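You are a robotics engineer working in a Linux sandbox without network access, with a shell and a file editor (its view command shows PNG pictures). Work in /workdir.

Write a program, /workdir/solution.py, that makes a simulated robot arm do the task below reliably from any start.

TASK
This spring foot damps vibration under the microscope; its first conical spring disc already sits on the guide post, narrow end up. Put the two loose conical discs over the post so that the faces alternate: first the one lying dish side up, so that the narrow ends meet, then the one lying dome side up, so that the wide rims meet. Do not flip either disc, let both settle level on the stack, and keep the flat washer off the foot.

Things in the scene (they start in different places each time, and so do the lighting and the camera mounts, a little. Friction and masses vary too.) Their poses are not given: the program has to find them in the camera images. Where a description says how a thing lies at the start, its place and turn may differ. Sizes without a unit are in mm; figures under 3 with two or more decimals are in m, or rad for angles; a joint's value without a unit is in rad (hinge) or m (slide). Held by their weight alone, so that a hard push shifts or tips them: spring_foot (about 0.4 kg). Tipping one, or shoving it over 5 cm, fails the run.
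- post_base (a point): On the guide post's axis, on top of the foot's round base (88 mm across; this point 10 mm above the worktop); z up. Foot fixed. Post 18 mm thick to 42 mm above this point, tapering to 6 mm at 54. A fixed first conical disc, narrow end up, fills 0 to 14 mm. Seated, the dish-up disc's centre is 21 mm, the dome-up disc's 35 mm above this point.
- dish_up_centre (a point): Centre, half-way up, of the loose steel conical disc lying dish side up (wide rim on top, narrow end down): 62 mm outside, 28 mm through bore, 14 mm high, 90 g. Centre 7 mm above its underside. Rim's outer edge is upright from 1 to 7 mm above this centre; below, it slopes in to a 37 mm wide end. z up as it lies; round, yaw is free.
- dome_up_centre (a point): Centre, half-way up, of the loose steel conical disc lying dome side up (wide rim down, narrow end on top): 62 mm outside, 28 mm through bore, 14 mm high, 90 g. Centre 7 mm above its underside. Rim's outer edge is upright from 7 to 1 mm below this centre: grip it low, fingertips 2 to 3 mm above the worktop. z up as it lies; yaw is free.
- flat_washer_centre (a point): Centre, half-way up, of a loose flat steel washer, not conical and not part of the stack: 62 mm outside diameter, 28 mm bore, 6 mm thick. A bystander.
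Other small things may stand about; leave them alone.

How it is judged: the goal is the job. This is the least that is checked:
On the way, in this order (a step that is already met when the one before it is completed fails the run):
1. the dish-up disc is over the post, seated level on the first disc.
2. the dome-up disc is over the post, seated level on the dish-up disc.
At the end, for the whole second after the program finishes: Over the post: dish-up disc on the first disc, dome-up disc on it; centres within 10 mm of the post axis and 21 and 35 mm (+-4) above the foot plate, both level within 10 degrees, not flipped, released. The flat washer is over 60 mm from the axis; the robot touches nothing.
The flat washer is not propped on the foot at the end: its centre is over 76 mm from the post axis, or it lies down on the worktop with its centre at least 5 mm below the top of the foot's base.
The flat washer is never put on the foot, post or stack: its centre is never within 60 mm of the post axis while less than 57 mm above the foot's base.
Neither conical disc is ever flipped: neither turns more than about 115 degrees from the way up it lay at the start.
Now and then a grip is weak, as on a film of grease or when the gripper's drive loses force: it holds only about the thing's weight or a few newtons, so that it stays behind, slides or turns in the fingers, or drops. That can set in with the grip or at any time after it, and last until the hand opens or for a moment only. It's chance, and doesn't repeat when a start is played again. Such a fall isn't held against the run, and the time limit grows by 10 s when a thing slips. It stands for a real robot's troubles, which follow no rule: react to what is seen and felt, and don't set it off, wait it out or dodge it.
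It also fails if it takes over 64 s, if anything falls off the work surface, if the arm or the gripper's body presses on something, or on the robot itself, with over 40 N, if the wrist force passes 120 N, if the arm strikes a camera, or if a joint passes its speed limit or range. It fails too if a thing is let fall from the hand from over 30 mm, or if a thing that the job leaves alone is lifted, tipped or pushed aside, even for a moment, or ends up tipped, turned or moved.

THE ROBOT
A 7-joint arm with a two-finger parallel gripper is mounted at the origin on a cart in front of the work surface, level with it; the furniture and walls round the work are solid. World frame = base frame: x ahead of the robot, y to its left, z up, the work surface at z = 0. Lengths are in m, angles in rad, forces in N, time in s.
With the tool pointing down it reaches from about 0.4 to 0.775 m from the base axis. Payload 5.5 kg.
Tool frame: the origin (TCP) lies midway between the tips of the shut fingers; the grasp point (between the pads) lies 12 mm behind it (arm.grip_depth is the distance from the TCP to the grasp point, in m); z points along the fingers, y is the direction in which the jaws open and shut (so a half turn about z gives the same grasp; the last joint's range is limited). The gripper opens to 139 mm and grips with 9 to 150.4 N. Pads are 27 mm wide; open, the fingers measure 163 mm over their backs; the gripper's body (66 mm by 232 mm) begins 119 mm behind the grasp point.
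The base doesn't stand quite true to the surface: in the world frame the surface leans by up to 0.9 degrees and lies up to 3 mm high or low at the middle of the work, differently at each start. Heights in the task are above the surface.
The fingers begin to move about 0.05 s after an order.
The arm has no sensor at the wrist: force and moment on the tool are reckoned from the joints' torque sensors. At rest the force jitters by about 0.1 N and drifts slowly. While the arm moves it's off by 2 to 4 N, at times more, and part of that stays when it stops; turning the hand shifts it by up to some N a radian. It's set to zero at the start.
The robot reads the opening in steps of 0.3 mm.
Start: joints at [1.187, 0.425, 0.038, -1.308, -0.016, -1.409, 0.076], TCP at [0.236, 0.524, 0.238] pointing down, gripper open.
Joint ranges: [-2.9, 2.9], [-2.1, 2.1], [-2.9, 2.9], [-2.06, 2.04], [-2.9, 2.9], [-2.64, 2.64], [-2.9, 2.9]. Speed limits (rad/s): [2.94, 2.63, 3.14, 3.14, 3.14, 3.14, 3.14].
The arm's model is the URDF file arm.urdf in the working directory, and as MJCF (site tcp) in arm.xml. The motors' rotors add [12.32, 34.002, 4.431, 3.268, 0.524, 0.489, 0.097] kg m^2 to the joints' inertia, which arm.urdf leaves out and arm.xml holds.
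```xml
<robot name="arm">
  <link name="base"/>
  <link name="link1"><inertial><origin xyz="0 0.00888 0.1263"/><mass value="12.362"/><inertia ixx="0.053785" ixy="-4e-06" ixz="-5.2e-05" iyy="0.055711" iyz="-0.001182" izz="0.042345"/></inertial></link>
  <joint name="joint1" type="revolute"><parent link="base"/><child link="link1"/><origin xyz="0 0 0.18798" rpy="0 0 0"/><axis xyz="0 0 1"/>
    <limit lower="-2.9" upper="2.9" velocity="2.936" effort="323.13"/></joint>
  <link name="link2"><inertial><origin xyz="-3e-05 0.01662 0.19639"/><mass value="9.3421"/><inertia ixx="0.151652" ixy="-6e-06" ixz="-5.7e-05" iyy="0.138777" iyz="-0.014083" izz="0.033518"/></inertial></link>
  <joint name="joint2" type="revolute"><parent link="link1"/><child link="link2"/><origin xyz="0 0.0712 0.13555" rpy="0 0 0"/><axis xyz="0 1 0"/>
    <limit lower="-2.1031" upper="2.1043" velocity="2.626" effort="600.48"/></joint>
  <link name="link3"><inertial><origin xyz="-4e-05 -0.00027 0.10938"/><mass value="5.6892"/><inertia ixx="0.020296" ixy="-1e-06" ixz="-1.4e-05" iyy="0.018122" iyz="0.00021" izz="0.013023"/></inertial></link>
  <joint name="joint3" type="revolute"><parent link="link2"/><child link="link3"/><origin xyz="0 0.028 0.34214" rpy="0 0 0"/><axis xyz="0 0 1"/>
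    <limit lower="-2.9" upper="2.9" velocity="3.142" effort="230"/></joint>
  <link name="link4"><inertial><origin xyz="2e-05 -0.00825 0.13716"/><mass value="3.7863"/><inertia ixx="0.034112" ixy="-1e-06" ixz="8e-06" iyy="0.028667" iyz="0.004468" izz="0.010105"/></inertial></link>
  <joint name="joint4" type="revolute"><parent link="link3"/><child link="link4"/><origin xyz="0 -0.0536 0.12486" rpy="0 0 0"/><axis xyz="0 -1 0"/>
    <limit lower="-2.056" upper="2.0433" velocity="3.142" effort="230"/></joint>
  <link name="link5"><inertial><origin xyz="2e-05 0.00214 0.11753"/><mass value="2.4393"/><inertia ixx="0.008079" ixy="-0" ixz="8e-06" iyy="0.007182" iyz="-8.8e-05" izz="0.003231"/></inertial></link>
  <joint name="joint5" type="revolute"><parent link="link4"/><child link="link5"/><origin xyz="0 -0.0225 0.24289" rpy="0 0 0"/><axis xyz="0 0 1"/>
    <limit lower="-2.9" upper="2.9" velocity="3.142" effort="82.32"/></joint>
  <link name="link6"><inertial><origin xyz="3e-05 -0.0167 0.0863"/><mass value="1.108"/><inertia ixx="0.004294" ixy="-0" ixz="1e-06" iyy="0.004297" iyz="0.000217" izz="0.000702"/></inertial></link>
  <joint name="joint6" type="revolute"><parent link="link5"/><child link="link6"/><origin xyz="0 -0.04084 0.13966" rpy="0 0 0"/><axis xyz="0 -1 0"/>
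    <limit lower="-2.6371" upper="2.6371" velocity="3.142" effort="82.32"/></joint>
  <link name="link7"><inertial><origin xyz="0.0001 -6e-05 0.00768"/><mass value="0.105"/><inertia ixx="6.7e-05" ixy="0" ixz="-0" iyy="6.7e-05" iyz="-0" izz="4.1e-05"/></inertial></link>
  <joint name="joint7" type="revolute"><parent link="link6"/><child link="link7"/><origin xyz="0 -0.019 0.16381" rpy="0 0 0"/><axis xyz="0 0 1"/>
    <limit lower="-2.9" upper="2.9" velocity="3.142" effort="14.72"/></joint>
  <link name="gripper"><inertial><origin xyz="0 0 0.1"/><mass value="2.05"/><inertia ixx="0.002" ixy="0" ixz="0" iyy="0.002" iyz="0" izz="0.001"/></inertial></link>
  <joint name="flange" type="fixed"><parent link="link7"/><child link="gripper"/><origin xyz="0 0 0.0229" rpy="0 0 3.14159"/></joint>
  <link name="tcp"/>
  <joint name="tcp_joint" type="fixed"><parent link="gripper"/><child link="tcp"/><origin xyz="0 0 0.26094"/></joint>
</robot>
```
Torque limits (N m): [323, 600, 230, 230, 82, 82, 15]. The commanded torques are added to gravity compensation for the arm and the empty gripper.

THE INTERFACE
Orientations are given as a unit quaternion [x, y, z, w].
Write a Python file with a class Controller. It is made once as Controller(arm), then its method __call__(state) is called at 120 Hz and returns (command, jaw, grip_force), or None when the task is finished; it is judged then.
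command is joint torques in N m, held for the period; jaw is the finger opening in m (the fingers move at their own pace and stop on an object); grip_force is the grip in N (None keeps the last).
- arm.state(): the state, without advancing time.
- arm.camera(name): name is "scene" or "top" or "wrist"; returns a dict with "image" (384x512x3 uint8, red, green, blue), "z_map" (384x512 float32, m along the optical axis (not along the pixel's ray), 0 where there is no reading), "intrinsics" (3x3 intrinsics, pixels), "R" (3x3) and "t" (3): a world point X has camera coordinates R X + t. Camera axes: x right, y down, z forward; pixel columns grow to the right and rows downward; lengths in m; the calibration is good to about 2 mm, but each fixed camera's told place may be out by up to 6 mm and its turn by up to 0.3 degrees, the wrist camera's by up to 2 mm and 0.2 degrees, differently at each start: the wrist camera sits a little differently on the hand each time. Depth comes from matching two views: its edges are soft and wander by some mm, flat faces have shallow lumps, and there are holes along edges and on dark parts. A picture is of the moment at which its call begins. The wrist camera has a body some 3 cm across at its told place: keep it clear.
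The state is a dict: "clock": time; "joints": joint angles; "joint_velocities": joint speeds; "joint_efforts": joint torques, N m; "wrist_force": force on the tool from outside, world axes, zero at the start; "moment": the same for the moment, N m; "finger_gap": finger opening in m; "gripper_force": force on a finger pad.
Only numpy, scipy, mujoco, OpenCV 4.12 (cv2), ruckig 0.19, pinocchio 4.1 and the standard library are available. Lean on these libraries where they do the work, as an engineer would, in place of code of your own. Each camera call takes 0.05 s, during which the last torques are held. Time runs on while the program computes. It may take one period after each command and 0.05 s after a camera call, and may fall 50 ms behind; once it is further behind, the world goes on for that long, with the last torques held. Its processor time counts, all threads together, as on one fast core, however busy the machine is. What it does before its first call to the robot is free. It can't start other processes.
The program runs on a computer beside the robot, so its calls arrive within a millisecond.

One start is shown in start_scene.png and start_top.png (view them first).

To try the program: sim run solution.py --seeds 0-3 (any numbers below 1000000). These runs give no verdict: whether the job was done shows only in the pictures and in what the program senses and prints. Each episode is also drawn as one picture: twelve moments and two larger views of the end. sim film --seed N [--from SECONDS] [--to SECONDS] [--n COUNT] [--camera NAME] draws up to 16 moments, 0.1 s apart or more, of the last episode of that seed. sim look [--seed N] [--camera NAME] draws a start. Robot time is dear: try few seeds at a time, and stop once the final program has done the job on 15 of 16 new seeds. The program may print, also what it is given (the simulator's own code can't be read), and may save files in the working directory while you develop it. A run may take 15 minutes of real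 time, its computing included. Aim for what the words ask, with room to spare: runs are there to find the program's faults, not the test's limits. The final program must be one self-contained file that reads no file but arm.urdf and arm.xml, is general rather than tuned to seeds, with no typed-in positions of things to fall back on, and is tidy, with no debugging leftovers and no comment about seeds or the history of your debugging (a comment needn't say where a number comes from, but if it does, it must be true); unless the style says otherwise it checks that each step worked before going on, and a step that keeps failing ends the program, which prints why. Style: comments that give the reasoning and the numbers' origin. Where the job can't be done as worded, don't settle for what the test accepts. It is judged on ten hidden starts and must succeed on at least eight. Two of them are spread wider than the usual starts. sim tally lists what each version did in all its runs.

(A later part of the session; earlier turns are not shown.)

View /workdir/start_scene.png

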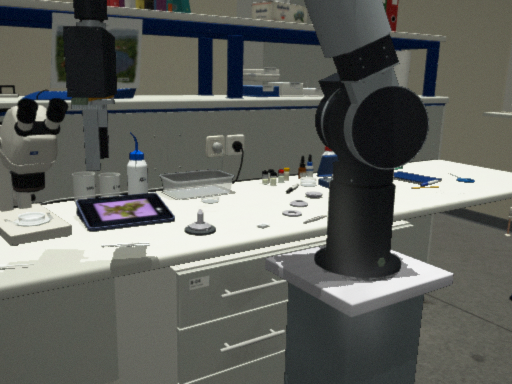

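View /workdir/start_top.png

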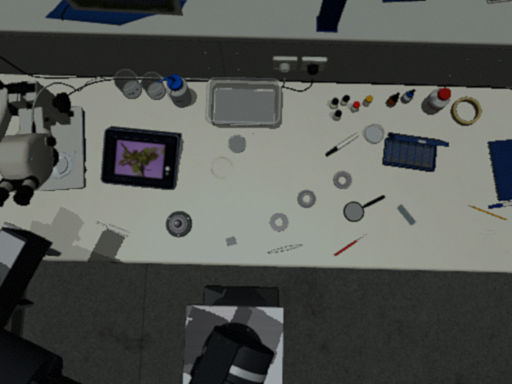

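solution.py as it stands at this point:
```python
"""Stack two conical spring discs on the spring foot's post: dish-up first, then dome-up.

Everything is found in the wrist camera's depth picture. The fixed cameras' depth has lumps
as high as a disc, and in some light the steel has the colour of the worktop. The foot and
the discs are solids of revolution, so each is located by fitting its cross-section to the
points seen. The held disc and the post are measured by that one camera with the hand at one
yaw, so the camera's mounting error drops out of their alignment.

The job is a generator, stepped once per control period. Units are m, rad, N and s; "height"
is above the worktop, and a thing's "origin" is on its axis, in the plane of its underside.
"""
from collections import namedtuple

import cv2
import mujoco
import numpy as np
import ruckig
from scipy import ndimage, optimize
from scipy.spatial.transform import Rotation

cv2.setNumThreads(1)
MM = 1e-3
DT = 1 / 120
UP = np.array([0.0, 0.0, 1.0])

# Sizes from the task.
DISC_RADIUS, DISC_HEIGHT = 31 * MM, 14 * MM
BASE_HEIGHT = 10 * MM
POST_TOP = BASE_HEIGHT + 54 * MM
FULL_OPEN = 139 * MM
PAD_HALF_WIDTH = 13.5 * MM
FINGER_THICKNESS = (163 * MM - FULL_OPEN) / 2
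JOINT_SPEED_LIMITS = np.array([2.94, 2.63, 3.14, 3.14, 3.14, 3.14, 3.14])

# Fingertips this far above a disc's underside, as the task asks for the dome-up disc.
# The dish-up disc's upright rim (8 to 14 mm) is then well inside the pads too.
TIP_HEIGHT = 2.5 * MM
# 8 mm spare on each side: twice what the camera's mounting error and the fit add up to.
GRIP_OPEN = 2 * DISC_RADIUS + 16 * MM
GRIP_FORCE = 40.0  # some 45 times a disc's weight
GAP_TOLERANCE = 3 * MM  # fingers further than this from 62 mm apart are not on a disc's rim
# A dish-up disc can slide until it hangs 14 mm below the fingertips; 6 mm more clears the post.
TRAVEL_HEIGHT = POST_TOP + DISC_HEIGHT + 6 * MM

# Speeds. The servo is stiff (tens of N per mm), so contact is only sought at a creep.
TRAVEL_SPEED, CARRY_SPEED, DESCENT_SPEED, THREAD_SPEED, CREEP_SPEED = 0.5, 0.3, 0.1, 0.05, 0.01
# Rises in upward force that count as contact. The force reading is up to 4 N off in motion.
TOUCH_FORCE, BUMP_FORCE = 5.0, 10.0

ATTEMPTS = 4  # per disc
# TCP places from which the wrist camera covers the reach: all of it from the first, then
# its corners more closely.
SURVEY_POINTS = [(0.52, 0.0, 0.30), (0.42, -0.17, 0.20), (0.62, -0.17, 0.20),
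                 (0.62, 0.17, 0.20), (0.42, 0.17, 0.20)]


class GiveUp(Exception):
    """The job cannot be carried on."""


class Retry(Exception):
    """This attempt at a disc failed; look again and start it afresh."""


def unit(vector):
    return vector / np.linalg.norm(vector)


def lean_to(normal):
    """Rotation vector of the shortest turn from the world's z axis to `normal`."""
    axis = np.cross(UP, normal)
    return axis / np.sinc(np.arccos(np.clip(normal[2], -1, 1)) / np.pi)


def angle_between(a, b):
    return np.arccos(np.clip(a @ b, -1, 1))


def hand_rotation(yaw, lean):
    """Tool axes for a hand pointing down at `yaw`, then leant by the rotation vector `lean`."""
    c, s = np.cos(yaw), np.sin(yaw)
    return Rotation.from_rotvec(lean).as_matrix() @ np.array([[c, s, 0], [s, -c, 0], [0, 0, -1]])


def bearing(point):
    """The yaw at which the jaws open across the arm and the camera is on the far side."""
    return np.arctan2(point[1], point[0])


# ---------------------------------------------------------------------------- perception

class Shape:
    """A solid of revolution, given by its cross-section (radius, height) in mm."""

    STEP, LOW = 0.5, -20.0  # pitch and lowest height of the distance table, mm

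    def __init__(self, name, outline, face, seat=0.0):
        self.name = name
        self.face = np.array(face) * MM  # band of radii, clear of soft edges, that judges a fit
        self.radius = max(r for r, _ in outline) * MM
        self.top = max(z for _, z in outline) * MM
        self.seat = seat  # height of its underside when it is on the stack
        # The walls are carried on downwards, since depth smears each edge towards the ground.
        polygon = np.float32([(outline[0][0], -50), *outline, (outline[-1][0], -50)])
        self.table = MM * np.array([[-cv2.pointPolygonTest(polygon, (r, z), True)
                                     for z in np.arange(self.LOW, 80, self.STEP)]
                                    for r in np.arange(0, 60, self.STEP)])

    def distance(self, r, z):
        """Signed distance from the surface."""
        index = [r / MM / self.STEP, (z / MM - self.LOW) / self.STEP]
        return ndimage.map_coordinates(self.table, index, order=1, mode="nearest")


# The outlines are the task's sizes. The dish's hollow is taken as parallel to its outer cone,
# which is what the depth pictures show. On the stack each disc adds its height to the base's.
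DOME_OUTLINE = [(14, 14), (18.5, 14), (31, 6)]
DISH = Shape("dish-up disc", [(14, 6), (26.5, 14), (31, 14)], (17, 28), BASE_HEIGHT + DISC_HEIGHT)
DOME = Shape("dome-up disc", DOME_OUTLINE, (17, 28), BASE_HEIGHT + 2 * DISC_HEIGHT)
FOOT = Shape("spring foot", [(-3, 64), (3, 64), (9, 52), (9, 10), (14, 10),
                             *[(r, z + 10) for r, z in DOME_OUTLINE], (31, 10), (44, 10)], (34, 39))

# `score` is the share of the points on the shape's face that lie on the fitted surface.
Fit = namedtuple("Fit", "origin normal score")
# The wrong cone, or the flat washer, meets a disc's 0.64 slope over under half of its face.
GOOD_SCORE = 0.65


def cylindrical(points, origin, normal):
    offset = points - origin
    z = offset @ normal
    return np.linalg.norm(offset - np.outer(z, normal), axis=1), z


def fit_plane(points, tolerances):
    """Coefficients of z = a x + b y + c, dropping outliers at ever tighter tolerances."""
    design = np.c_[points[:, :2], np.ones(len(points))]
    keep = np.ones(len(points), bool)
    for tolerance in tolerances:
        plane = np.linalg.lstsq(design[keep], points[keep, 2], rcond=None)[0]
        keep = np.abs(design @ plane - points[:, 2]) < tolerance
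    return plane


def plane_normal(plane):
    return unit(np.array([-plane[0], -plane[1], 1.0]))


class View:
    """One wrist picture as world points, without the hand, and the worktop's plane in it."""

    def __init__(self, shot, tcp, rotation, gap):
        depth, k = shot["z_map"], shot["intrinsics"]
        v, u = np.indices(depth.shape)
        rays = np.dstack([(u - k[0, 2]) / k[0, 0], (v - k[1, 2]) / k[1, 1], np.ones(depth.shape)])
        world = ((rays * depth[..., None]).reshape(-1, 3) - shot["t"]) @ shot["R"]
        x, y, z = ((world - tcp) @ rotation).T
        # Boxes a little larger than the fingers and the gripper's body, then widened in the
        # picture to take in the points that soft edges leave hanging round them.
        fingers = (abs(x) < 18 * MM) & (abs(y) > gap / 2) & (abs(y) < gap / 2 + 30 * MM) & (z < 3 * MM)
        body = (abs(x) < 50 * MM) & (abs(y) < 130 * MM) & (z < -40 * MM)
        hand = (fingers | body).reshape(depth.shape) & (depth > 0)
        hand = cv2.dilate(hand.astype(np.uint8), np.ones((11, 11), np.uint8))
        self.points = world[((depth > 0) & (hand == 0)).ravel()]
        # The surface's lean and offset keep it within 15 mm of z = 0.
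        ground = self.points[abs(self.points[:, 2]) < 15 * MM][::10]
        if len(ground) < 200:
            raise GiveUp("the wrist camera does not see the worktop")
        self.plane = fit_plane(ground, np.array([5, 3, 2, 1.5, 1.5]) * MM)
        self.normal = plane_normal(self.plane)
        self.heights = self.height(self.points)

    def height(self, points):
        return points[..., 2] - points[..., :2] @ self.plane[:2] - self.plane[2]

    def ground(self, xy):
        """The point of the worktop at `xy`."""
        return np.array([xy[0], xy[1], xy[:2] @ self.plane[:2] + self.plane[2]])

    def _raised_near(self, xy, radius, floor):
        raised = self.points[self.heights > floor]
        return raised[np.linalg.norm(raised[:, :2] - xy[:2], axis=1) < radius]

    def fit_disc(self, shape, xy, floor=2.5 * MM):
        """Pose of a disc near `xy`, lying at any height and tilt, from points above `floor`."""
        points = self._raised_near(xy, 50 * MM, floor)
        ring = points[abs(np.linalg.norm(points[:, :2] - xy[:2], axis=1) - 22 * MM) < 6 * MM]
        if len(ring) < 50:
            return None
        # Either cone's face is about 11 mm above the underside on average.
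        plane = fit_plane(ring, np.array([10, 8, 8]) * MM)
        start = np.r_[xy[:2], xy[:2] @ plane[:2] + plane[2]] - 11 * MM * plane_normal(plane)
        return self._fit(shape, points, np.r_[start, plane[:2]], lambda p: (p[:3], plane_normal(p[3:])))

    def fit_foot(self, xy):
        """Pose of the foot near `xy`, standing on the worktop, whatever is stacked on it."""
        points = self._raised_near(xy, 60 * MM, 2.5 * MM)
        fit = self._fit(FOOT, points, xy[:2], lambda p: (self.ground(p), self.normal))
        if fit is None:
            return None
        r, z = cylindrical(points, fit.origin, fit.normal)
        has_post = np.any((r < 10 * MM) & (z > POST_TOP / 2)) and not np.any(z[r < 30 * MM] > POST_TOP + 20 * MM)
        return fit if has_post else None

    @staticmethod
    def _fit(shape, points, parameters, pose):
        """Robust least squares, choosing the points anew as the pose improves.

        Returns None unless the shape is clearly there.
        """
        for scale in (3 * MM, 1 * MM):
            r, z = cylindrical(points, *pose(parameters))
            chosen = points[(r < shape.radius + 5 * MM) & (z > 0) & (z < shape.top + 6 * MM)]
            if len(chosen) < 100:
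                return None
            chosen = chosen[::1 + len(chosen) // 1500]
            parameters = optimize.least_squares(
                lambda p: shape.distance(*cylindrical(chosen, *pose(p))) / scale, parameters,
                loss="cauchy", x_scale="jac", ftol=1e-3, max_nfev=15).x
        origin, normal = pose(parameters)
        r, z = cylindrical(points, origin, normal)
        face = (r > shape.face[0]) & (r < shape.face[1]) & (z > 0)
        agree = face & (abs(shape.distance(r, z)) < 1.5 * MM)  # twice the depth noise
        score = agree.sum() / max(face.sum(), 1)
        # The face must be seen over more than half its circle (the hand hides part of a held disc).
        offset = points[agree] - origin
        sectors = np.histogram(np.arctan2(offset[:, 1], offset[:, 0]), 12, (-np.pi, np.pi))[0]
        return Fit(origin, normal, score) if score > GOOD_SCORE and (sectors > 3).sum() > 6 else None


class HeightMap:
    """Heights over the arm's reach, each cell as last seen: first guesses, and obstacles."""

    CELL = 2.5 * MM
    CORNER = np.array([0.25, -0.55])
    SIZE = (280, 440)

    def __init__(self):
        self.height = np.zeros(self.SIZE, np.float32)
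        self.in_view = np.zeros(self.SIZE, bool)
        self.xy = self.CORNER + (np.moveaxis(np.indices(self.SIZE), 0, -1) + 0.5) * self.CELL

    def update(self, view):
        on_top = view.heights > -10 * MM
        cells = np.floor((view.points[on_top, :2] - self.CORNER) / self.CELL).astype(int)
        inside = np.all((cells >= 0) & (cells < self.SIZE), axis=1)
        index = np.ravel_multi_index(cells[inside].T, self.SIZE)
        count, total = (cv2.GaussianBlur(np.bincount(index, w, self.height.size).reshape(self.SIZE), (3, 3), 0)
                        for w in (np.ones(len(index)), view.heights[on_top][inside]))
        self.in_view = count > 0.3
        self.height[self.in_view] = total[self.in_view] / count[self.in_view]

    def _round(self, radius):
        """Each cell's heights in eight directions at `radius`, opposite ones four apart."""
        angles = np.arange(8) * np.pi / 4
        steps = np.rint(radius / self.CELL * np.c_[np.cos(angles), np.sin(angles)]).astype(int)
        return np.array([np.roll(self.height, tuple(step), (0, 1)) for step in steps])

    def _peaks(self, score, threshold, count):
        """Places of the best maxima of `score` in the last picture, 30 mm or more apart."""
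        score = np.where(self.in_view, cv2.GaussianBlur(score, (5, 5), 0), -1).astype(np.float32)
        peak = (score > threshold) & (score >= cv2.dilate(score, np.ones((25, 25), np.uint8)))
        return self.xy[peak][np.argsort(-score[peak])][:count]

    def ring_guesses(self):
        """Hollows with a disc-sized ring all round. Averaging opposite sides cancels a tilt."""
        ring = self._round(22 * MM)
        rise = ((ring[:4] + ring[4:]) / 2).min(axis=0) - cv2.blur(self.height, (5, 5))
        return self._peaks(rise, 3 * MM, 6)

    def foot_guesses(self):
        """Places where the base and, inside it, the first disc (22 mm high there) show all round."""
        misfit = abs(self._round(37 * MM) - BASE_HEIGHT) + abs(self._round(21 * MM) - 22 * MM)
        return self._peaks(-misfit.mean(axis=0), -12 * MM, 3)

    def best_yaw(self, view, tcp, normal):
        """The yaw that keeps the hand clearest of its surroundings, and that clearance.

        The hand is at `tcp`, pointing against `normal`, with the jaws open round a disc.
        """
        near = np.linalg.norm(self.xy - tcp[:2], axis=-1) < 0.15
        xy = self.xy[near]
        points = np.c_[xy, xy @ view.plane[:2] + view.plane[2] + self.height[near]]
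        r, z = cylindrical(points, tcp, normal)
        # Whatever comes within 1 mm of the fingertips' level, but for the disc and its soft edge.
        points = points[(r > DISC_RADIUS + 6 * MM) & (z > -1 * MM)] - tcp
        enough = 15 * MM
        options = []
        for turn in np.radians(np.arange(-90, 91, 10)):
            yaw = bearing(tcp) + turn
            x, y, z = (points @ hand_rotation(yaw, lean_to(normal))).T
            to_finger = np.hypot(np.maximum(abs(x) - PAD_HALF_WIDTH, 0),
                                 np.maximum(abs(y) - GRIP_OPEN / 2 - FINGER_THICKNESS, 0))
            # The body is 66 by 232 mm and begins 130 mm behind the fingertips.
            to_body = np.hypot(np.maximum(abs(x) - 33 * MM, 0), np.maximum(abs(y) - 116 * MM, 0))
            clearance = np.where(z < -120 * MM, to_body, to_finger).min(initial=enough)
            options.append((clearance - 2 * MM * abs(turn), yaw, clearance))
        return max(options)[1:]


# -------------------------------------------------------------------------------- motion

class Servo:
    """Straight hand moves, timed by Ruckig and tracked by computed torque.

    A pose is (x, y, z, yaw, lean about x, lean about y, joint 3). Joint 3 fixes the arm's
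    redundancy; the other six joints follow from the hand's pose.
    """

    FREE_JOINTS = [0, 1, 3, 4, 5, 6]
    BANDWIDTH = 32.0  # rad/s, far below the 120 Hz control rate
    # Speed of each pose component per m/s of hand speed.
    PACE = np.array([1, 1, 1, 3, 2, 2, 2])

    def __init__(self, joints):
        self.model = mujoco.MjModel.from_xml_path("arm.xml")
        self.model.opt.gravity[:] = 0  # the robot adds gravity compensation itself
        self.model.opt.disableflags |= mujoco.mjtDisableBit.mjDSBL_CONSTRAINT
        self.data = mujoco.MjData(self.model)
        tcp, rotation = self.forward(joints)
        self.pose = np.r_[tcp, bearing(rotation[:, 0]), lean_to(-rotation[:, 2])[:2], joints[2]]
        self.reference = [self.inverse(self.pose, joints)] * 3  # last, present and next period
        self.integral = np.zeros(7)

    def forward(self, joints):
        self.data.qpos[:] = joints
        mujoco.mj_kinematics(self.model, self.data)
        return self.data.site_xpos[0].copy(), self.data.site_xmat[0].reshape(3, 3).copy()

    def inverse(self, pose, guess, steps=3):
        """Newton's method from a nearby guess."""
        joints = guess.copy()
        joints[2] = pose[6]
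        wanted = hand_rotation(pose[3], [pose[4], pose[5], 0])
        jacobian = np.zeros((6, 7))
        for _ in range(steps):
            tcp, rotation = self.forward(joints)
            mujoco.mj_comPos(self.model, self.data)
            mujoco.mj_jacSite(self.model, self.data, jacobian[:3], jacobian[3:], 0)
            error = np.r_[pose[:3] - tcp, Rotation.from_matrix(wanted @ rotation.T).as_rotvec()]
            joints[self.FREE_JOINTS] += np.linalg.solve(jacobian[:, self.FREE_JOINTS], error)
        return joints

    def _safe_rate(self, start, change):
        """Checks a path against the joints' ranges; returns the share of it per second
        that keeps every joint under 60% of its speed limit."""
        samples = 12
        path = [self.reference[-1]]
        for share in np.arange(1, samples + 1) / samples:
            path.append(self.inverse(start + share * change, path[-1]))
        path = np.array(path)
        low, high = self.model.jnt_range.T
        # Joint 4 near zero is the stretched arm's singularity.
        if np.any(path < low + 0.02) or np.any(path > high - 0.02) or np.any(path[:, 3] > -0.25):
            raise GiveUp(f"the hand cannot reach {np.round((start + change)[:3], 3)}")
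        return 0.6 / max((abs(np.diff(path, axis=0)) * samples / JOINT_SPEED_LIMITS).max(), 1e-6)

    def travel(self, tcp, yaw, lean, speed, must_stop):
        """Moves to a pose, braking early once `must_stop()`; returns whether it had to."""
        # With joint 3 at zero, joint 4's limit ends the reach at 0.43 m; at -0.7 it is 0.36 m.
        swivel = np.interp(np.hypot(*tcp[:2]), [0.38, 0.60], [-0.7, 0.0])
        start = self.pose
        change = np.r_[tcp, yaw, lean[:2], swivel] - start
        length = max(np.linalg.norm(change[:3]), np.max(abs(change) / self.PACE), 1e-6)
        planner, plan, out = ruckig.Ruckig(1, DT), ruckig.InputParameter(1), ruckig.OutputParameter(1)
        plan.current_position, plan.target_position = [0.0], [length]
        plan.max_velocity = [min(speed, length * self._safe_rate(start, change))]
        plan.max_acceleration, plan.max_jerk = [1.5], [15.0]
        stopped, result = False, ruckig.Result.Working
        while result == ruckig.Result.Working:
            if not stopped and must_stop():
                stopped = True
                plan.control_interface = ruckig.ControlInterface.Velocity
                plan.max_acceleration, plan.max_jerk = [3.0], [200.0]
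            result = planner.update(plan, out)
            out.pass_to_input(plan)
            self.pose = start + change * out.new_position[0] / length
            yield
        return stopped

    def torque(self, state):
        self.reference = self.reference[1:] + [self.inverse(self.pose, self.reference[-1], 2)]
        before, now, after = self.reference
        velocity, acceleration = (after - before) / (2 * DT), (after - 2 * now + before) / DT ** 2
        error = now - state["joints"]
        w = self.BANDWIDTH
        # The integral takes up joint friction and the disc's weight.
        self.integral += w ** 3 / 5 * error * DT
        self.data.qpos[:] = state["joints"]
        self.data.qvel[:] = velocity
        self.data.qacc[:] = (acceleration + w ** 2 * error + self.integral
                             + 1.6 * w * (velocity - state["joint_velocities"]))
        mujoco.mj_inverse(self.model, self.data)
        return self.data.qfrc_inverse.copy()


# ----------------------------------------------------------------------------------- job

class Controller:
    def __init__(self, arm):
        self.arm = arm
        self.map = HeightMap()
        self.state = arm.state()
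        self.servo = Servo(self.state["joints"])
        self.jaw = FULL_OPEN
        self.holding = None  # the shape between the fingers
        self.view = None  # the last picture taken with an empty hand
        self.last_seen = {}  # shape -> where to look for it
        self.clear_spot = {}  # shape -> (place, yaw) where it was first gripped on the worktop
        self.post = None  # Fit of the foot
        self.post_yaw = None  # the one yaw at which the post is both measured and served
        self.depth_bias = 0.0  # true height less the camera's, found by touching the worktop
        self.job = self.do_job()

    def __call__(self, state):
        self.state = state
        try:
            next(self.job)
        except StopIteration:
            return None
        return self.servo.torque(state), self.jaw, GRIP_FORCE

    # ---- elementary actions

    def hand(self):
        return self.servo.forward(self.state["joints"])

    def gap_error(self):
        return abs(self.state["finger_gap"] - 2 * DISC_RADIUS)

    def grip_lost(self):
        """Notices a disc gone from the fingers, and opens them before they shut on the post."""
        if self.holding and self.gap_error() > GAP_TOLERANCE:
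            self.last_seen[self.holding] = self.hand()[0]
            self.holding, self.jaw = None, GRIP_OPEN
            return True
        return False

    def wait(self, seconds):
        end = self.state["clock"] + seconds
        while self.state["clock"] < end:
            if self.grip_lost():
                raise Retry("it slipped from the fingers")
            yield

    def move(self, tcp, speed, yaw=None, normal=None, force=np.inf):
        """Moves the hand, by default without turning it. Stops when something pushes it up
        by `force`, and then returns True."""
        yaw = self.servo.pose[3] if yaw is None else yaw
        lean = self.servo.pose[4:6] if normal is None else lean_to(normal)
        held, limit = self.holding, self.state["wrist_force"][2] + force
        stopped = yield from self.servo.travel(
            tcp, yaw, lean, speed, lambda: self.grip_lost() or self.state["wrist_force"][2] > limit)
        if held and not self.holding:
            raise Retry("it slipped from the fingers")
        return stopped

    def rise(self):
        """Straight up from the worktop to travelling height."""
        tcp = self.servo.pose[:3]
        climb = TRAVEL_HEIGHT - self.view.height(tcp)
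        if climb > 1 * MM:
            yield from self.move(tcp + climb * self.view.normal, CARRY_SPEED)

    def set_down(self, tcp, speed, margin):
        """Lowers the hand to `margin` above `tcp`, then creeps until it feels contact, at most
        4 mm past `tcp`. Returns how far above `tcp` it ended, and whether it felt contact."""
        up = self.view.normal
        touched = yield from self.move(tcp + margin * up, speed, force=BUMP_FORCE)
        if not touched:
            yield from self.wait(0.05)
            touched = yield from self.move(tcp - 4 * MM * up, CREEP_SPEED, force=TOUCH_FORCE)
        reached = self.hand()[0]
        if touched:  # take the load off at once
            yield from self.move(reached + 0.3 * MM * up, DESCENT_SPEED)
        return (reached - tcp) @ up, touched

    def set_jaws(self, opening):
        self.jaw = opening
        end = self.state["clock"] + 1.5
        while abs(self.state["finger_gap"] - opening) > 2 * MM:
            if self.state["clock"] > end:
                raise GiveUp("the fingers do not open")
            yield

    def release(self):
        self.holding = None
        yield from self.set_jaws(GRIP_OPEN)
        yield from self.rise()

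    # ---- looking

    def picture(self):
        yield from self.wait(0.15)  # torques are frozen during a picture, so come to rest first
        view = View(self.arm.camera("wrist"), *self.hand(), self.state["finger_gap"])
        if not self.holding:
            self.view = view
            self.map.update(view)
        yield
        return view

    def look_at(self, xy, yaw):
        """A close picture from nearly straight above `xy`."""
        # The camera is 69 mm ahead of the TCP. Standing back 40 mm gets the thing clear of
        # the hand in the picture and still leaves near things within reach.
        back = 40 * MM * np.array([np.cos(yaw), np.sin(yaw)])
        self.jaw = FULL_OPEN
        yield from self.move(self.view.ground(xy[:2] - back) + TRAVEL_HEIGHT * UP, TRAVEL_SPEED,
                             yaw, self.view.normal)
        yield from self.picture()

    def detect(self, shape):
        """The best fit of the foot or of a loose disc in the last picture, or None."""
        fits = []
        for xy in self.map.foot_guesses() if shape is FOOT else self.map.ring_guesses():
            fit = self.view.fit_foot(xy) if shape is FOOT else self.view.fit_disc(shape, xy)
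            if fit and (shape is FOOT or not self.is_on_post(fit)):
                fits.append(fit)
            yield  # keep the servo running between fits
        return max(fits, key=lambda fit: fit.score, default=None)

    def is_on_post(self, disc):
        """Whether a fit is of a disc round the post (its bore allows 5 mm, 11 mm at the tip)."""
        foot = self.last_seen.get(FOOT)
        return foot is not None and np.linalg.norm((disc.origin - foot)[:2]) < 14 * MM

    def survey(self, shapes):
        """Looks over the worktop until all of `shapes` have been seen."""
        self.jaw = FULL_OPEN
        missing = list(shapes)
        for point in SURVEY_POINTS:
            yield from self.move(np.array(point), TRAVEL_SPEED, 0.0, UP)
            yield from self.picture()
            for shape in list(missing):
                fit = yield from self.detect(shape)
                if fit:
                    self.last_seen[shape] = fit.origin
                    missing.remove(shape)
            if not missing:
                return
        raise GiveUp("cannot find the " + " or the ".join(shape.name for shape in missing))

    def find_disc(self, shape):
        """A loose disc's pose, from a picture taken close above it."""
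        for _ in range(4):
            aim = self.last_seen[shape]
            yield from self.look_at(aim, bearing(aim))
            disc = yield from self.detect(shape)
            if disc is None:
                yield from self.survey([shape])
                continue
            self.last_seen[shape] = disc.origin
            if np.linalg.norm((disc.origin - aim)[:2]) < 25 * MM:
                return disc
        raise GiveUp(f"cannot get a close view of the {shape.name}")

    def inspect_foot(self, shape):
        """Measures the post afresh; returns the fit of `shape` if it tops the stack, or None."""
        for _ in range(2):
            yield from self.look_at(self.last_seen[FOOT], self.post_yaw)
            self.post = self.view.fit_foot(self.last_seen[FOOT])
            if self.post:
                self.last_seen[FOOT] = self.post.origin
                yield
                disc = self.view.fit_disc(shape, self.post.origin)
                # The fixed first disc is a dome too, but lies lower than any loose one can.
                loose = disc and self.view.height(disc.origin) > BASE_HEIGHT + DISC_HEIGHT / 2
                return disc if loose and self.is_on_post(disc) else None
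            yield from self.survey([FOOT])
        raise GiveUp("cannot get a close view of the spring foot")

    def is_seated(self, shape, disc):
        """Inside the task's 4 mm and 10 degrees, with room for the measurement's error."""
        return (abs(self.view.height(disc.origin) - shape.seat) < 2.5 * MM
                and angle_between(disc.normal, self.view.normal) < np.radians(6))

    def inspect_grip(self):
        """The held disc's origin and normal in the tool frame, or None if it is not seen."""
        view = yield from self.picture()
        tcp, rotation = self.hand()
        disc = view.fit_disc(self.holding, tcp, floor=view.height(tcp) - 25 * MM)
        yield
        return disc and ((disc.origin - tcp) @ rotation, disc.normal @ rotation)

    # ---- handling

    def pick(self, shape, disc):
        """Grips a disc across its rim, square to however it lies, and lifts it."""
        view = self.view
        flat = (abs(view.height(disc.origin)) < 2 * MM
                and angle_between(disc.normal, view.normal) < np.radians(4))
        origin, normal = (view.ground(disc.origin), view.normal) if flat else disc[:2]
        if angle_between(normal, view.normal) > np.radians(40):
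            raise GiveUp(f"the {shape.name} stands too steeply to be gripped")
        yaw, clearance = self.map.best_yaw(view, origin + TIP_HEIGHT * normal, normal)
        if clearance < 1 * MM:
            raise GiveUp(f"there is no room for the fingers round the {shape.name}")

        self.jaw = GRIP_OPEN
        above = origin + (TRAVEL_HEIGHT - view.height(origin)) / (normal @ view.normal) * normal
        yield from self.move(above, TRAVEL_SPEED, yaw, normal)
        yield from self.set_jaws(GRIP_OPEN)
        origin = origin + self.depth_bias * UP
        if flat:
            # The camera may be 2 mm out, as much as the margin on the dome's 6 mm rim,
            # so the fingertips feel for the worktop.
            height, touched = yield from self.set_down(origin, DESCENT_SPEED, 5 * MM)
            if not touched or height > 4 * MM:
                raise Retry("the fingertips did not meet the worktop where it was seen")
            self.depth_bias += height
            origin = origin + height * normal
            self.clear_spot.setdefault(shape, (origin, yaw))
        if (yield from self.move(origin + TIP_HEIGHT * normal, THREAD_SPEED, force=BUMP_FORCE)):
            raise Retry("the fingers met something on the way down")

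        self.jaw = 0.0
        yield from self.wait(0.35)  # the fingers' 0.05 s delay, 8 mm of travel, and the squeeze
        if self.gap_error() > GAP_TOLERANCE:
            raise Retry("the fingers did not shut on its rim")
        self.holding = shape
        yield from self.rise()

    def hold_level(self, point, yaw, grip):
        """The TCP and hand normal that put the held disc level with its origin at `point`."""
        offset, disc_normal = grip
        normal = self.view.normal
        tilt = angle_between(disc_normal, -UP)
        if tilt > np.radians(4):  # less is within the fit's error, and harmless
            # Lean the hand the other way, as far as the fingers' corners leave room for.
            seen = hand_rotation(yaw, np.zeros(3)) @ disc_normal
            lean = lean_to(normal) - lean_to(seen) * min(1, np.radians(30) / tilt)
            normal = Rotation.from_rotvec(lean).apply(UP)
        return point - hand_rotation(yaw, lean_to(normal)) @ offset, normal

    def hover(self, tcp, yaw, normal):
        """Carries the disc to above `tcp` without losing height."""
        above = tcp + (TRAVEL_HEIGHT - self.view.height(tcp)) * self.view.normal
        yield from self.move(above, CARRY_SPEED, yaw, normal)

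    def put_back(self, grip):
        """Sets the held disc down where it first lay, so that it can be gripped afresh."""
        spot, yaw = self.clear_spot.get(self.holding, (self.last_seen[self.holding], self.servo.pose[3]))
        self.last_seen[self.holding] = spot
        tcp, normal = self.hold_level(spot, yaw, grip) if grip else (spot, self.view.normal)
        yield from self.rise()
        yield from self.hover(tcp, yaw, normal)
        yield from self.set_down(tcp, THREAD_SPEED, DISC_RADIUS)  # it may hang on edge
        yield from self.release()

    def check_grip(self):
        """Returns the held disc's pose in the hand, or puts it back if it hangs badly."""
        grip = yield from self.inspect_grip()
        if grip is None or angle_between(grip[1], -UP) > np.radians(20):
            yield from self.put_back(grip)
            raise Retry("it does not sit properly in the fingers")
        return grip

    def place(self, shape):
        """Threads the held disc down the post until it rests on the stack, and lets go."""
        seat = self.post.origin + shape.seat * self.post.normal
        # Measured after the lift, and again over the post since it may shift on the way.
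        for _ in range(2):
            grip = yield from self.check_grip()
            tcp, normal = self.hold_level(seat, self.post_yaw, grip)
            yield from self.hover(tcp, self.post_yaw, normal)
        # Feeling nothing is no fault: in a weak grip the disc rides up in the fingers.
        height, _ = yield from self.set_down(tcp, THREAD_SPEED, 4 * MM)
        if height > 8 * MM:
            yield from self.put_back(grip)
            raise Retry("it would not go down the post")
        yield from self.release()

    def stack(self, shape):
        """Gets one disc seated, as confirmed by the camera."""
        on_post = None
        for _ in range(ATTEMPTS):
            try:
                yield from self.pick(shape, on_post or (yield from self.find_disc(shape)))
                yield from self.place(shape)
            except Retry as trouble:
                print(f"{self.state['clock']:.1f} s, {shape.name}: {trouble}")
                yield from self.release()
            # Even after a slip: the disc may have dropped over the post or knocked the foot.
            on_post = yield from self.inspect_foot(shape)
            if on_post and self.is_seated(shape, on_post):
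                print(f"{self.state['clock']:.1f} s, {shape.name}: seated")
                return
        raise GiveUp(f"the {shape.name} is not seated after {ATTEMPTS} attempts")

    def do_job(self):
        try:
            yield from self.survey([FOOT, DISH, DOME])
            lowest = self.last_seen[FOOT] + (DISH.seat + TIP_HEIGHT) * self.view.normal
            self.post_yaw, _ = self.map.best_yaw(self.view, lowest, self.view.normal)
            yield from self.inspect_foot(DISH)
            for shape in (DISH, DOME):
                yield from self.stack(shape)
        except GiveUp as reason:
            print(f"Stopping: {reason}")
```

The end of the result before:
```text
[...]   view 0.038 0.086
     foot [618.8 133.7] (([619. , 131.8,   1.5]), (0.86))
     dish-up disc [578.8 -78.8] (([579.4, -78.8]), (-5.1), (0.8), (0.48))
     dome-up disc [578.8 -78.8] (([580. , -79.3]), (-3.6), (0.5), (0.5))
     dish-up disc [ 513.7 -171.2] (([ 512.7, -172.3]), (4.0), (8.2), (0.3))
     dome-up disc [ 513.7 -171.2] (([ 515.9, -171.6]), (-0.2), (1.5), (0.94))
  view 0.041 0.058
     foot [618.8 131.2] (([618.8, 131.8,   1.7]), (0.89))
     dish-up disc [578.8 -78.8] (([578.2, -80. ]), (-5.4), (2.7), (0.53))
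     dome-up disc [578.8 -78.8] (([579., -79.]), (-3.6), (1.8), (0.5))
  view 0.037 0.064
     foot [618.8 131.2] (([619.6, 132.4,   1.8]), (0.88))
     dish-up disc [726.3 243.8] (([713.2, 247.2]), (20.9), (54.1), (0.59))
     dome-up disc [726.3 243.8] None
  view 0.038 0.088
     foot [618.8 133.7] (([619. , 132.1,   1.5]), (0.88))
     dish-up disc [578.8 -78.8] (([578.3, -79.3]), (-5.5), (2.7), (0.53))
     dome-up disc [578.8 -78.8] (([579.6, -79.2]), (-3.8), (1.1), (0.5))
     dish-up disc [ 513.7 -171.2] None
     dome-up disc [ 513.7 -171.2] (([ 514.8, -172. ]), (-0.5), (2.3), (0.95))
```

```bash
cd /workdir; python3 - <<'E'
s=open('solution.py').read()
s=s.replace("""# The wrong cone, or the flat washer, meets a disc's 0.64 slope over under half of its face.
GOOD_SCORE = 0.65""","""# In sample pictures the right disc scored about 0.9; the other cone, the flat washer and the
# clutter scored under 0.6.
GOOD_SCORE = 0.7""").replace("(34, 39))","(34, 38))")
open('solution.py','w').write(s)
E
cat > logtail.py <<'E'

# ---- dev logging
import pickle, time
np.set_printoptions(precision=1,suppress=True,linewidth=200)
Base=Controller
class Controller(Base):
    def __init__(s,arm):
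        super().__init__(arm); s.log=[]
    def P(s,*a): print('%.2f'%s.state['clock'],*a)
    def __call__(s,st):
        r=super().__call__(st)
        s.log.append(np.r_[st['clock'],s.hand()[0],s.servo.pose[:3],st['wrist_force'],st['finger_gap'],st['gripper_force'],st['joints']])
        if r is None: np.save('/workdir/logs/%d.npy'%(time.time()*1000%1e9),np.array(s.log))
        return r
    def F(s,f): return f and '%s h%.1f tilt%.1f sc%.2f'%(f.origin*1e3,s.view.height(f.origin)*1e3,np.degrees(angle_between(f.normal,s.view.normal)),f.score)
    def detect(s,sh):
        r=yield from super().detect(sh); s.P('detect',sh.name,s.F(r)); return r
    def inspect_foot(s,sh):
        r=yield from super().inspect_foot(sh); s.P('foot',s.F(s.post),'| top',s.F(r)); return r
    def inspect_grip(s):
        r=yield from super().inspect_grip(); s.P('grip',r and (r[0]*1e3,round(float(np.degrees(angle_between(r[1],-UP))),1)),'gap %.1f f %.1f'%(s.state['finger_gap']*1e3,s.state['gripper_force'])); return r
    def set_down(s,*a):
        n=len(s.log);r=yield from super().set_down(*a);L=np.array(s.log[n:]); s.P('down %.1f'%(r[0]*1e3),r[1],'dF',abs(L[:,7:10]-L[0,7:10]).max(0),'yaw %.0f'%np.degrees(s.servo.pose[3]-bearing(s.servo.pose))); return r
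E
mkdir -p logs; cat solution.py logtail.py > dev.py; sim run dev.py --seeds 0-2
```

```text
seed 0: ran (19.49 s)
  peaks (forces smoothed over 0.04 s; joint_speed as a share of its limit): {'wrist_N': 15.44, 'joint_speed': 0.38}
  printed:
    1.85 detect spring foot [567.8 113.9   3. ] h0.0 tilt0.0 sc0.85
    1.90 detect dish-up disc [ 441.  -115.3    0.4] h-0.5 tilt0.3 sc0.83
    1.95 detect dome-up disc [565.8  -6.6   1.4] h-0.5 tilt1.7 sc0.87
    3.08 foot [568.6 112.3   3.7] h0.0 tilt0.0 sc0.88 | top None
    4.26 detect dish-up disc [ 442.2 -115.1    1.8] h-0.1 tilt0.4 sc0.94
    6.38 down 0.5 True dF [ 2.4  5.1 22.6] yaw -0
    7.71 grip (array([-1.2,  0.4,  2.5]), 1.1) gap 60.6 f 40.0
    9.10 grip (array([-1. ,  0.2,  2.6]), 0.8) gap 60.6 f 40.0
    10.96 down 0.3 True dF [ 1.9  1.6 16.3] yaw 0
    13.52 detect spring foot None
    14.61 detect spring foot None
    15.73 detect spring foot None
    17.07 detect spring foot None
    18.19 detect spring foot None
    Stopping: cannot find the spring foot
seed 1: ran (19.42 s)
  peaks (forces smoothed over 0.04 s; joint_speed as a share of its limit): {'wrist_N': 21.21, 'joint_speed': 0.38}
  printed:
    1.86 detect spring foot [608.9  35.6  -0.3] h0.0 tilt0.0 sc0.83
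    1.90 detect dish-up disc [ 465.2 -159.     2.4] h0.5 tilt2.3 sc0.77
    1.94 detect dome-up disc [644.2 -98.   -1.5] h-0.8 tilt2.5 sc0.90
    3.04 foot [609.2  35.8  -0.4] h0.0 tilt0.0 sc0.89 | top None
    4.17 detect dish-up disc [ 467.  -156.2    1.6] h-0.0 tilt0.4 sc0.94
    6.44 down -0.9 True dF [ 3.6  6.2 32.1] yaw 0
    7.77 grip (array([-0.9, -1.2,  1.5]), 1.2) gap 60.6 f 40.0
    9.08 grip (array([-0.8, -0.9,  1.5]), 1.0) gap 60.6 f 40.0
    10.98 down 0.0 True dF [ 1.6  1.3 14. ] yaw 0
    13.46 detect spring foot None
    14.55 detect spring foot None
    15.68 detect spring foot None
    17.00 detect spring foot None
    18.12 detect spring foot None
    Stopping: cannot find the spring foot
seed 2: ran (20.61 s)
  peaks (forces smoothed over 0.04 s; joint_speed as a share of its limit): {'wrist_N': 16.91, 'joint_speed': 0.38}
  printed:
    1.85 detect spring foot [565.5  63.3  -1.4] h0.0 tilt0.0 sc0.84
    1.87 detect dish-up disc None
    1.88 detect dome-up disc [663.5 -90.9  -2.6] h-0.3 tilt1.8 sc0.88
    2.99 detect dish-up disc [ 446.2 -209.7   -4. ] h-0.1 tilt0.9 sc0.91
    4.20 foot [565.7  63.6  -0.4] h0.0 tilt0.0 sc0.88 | top None
    5.42 detect dish-up disc [ 446.7 -207.1   -3.5] h-0.1 tilt0.2 sc0.96
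    7.47 down 1.4 True dF [ 2.7  3.2 24.8] yaw 0
    8.79 grip (array([-1. ,  1. ,  3.5]), 1.0) gap 60.9 f 40.0
    10.30 grip (array([-1.1,  0.9,  3.4]), 1.1) gap 60.9 f 40.0
    12.12 down 0.2 True dF [ 1.7  1.3 16.1] yaw -0
    14.64 detect spring foot None
    15.73 detect spring foot None
    16.86 detect spring foot None
    18.18 detect spring foot None
    19.31 detect spring foot None
    Stopping: cannot find the spring foot
seed 0 drawn, picture: /workdir/pics/film_8_0.png
seed 1 drawn, picture: /workdir/pics/film_8_1.png
seed 2 drawn, picture: /workdir/pics/film_8_2.png
3 run
```

```bash
cd /workdir; cat >> logtail.py <<'E'
_V=View
class View(_V):
    def __init__(s,*a):
        super().__init__(*a); VIEWS.append(a)
VIEWS=[]
_c=Controller.__call__
def _call(s,st):
    r=_c(s,st)
    if r is None: pickle.dump(VIEWS,open('/workdir/logs/%d.pkl'%(time.time()*1000%1e9),'wb'))
    return r
Controller.__call__=_call
E
python3 - <<'E'
import numpy as np,glob
np.set_printoptions(precision=2,suppress=True,linewidth=200)
L=np.load(sorted(glob.glob('logs/*.npy'))[0]);i=L[:,9].argmax()
for l in list(L[i-70:i-10:5])+list(L[i-10:i+20])+list(L[i+20:i+110:4]):print('%.3f'%l[0],l[[3,6]]*1e3,l[7:10],round(l[10]*1e3,1),round(l[11],1))
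E
rm logs/*; cat solution.py logtail.py > dev.py; sim run dev.py --seeds 3
cat > vv.py <<'E'
import pickle,glob,sys,numpy as np,cv2,solution as S
V=pickle.load(open(sorted(glob.glob('logs/*.pkl'))[int(sys.argv[1])],'rb'));o=[]
for i in map(int,sys.argv[2:]):
    c,tcp,R,gap=V[i];v=S.View(*V[i]);P=v.points@c['R'].T+c['t'];uv=np.rint((P@c['intrinsics'].T)[:,:2]/P[:,2:]).astype(int)
    h=np.zeros((384,512,3),'u1');hh=v.heights;lo=0 if gap>.07 else .07
    h[uv[:,1],uv[:,0]]=cv2.applyColorMap(np.clip((hh-lo+.003)/.055*255,0,255).astype('u1')[:,None],cv2.COLORMAP_TURBO)[:,0]
    o.append(cv2.resize(np.vstack([c['image'][90:260,150:380,::-1],h[90:260,150:380]]),None,fx=2,fy=2))
cv2.imwrite('v.png',np.hstack(o))
E
python3 vv.py -1 1 2 4 5
```

View /workdir/v.png

```text
5.758 [6.34 6.25] [-7.26  1.09  1.35] 78.1 0.0
5.800 [5.87 5.83] [-7.39  1.02  1.  ] 78.1 0.0
5.842 [5.48 5.42] [-7.3   0.9   1.02] 78.1 0.0
5.883 [5.08 5.  ] [-7.71  1.42  0.81] 78.1 0.0
5.925 [4.67 4.58] [-7.66  1.4   0.92] 78.1 0.0
5.967 [4.26 4.17] [-7.82  1.59  1.04] 78.1 0.0
6.008 [3.85 3.75] [-8.04  1.55  1.  ] 78.1 0.0
6.050 [3.43 3.33] [-7.57  1.12  1.15] 78.1 0.0
6.092 [2.99 2.92] [-7.71  1.48  0.79] 78.1 0.0
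6.133 [2.57 2.5 ] [-7.65  1.48  0.97] 78.1 0.0
6.175 [2.15 2.08] [-8.29  1.52  0.65] 78.1 0.0
6.217 [1.75 1.67] [-8.29  1.34  0.86] 78.1 0.0
6.258 [1.34 1.25] [-8.41  1.53  0.7 ] 78.1 0.0
6.267 [1.26 1.17] [-8.6   1.42  0.64] 78.1 0.0
6.275 [1.18 1.08] [-8.42  1.39  0.78] 78.1 0.0
6.283 [1.1 1. ] [-8.56  1.8   0.54] 78.1 0.0
6.292 [1.02 0.92] [-8.32  2.09  0.91] 78.1 0.0
6.300 [0.93 0.83] [-8.22  1.4   0.69] 78.1 0.0
6.308 [0.84 0.75] [-8.41  1.26  0.67] 78.1 0.0
6.317 [0.76 0.67] [-8.7   1.75  3.25] 78.1 2.0
6.325 [0.73 0.6 ] [-10.97   4.99  24.33] 78.1 12.3
6.333 [0.72 0.6 ] [-11.59   6.06  27.33] 78.1 13.2
6.342 [0.71 0.6 ] [-11.55   7.06  31.95] 78.1 15.8
6.350 [0.72 0.61] [-11.36   7.04  28.57] 78.1 14.1
6.358 [0.73 0.64] [-10.71   6.97  24.55] 78.1 11.7
6.367 [0.72 0.69] [-10.87   6.89  25.9 ] 78.1 12.7
6.375 [0.73 0.75] [-10.94   7.16  25.61] 78.1 12.5
6.383 [0.74 0.82] [-10.63   5.98  19.27] 78.1 9.3
6.392 [0.75 0.89] [-10.29   4.69  12.13] 78.1 5.6
6.400 [0.77 0.95] [-9.95  3.7   6.61] 78.1 2.9
6.408 [0.78 0.99] [-9.77  2.99  2.49] 78.1 0.9
6.417 [0.79 1.01] [-9.07  2.22  0.71] 78.1 0.1
6.425 [0.79 1.01] [-8.22  1.53  1.15] 78.1 0.0
6.433 [0.79 1.01] [-7.7   1.55  0.97] 78.1 0.0
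6.442 [0.79 1.02] [-8.49  1.73  0.71] 78.1 0.0
6.450 [0.78 1.03] [-9.1   1.95  0.75] 78.1 0.1
6.458 [0.78 1.05] [-9.    1.82  0.8 ] 78.1 0.1
6.467 [0.79 1.11] [-8.16  1.66  0.14] 78.1 0.0
6.475 [0.82 1.19] [-8.23  1.64 -0.01] 78.1 0.0
6.483 [0.87 1.32] [-8.82  1.74 -0.69] 78.1 0.0
6.492 [0.97 1.49] [-9.24  1.89 -0.9 ] 78.1 0.0
6.500 [1.12 1.68] [-8.92  1.78 -0.51] 78.1 0.0
6.508 [1.29 1.89] [-8.04  1.54  0.08] 78.1 0.0
6.542 [2.08 2.72] [-7.73  1.94  0.34] 78.1 0.0
6.575 [2.69 3.17] [-7.59  2.22  1.61] 78.1 0.0
6.608 [2.79 3.21] [-7.38  2.04  0.07] 78.1 0.0
6.642 [2.87 3.21] [-7.49  2.17  0.46] 78.1 0.0
6.675 [2.97 3.21] [-7.62  2.16  0.07] 77.5 0.0
6.708 [3.06 3.21] [-7.93  2.36  0.55] 73.2 0.0
6.742 [3.12 3.21] [-7.6   2.06  0.52] 66.1 0.0
6.775 [3.15 3.21] [-7.4   1.84 -0.13] 60.6 40.2
6.808 [3.18 3.21] [-7.32  2.28 -0.36] 60.6 40.0
6.842 [3.2  3.21] [-7.71  2.2  -0.48] 60.6 40.0
6.875 [3.2  3.21] [-7.63  2.34 -0.42] 60.6 40.0
6.908 [3.21 3.21] [-7.43  2.27 -0.34] 60.6 40.0
6.942 [3.21 3.21] [-7.02  2.65 -0.49] 60.6 40.0
6.975 [3.21 3.23] [-7.48  2.36 -0.43] 60.6 40.0
7.008 [3.35 3.53] [-7.19  2.09 -1.83] 60.6 40.0
7.042 [4.21 4.66] [-7.05  1.96 -3.13] 60.6 40.0
7.075 [6.3  7.17] [-7.7   1.21 -4.57] 60.6 40.0
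7.108 [10.09 11.34] [-7.81  1.81 -4.2 ] 60.6 40.0
7.142 [15.53 17.17] [-7.89  1.07 -3.92] 60.6 40.0
7.175 [22.64 24.62] [-7.54  1.54 -4.25] 60.6 40.0
7.208 [31.08 33.29] [-7.83  0.78 -2.44] 60.6 40.0
7.242 [40.29 42.61] [-7.19  1.14 -2.05] 60.6 40.0
seed 3: ran (19.14 s)
  peaks (forces smoothed over 0.04 s; joint_speed as a share of its limit): {'wrist_N': 12.92, 'joint_speed': 0.48}
  printed:
    1.86 detect spring foot [507.8  42.8  -1.6] h0.0 tilt0.0 sc0.80
    1.90 detect dish-up disc [ 613.  -114.6   -0.7] h0.1 tilt0.4 sc0.85
    1.94 detect dome-up disc [ 520.6 -249.5   -3. ] h-0.2 tilt3.0 sc0.83
    3.05 foot [508.6  43.2  -1.4] h0.0 tilt0.0 sc0.88 | top None
    4.08 detect dish-up disc [ 613.  -113.2   -0.7] h-0.2 tilt0.3 sc0.95
    6.26 down -0.8 True dF [ 3.7  4.8 17.2] yaw -0
    7.58 grip (array([-0.8, -0. ,  1.5]), 1.2) gap 60.9 f 40.0
    8.73 grip (array([-0.7,  0.2,  1.4]), 1.1) gap 60.9 f 40.0
    10.62 down 0.1 True dF [ 2.7  1.4 16.5] yaw -0
    13.17 detect spring foot None
    14.27 detect spring foot None
    15.40 detect spring foot None
    16.73 detect spring foot None
    17.84 detect spring foot None
    Stopping: cannot find the spring foot
seed 3 drawn, picture: /workdir/pics/film_9_3.png
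1 run
```

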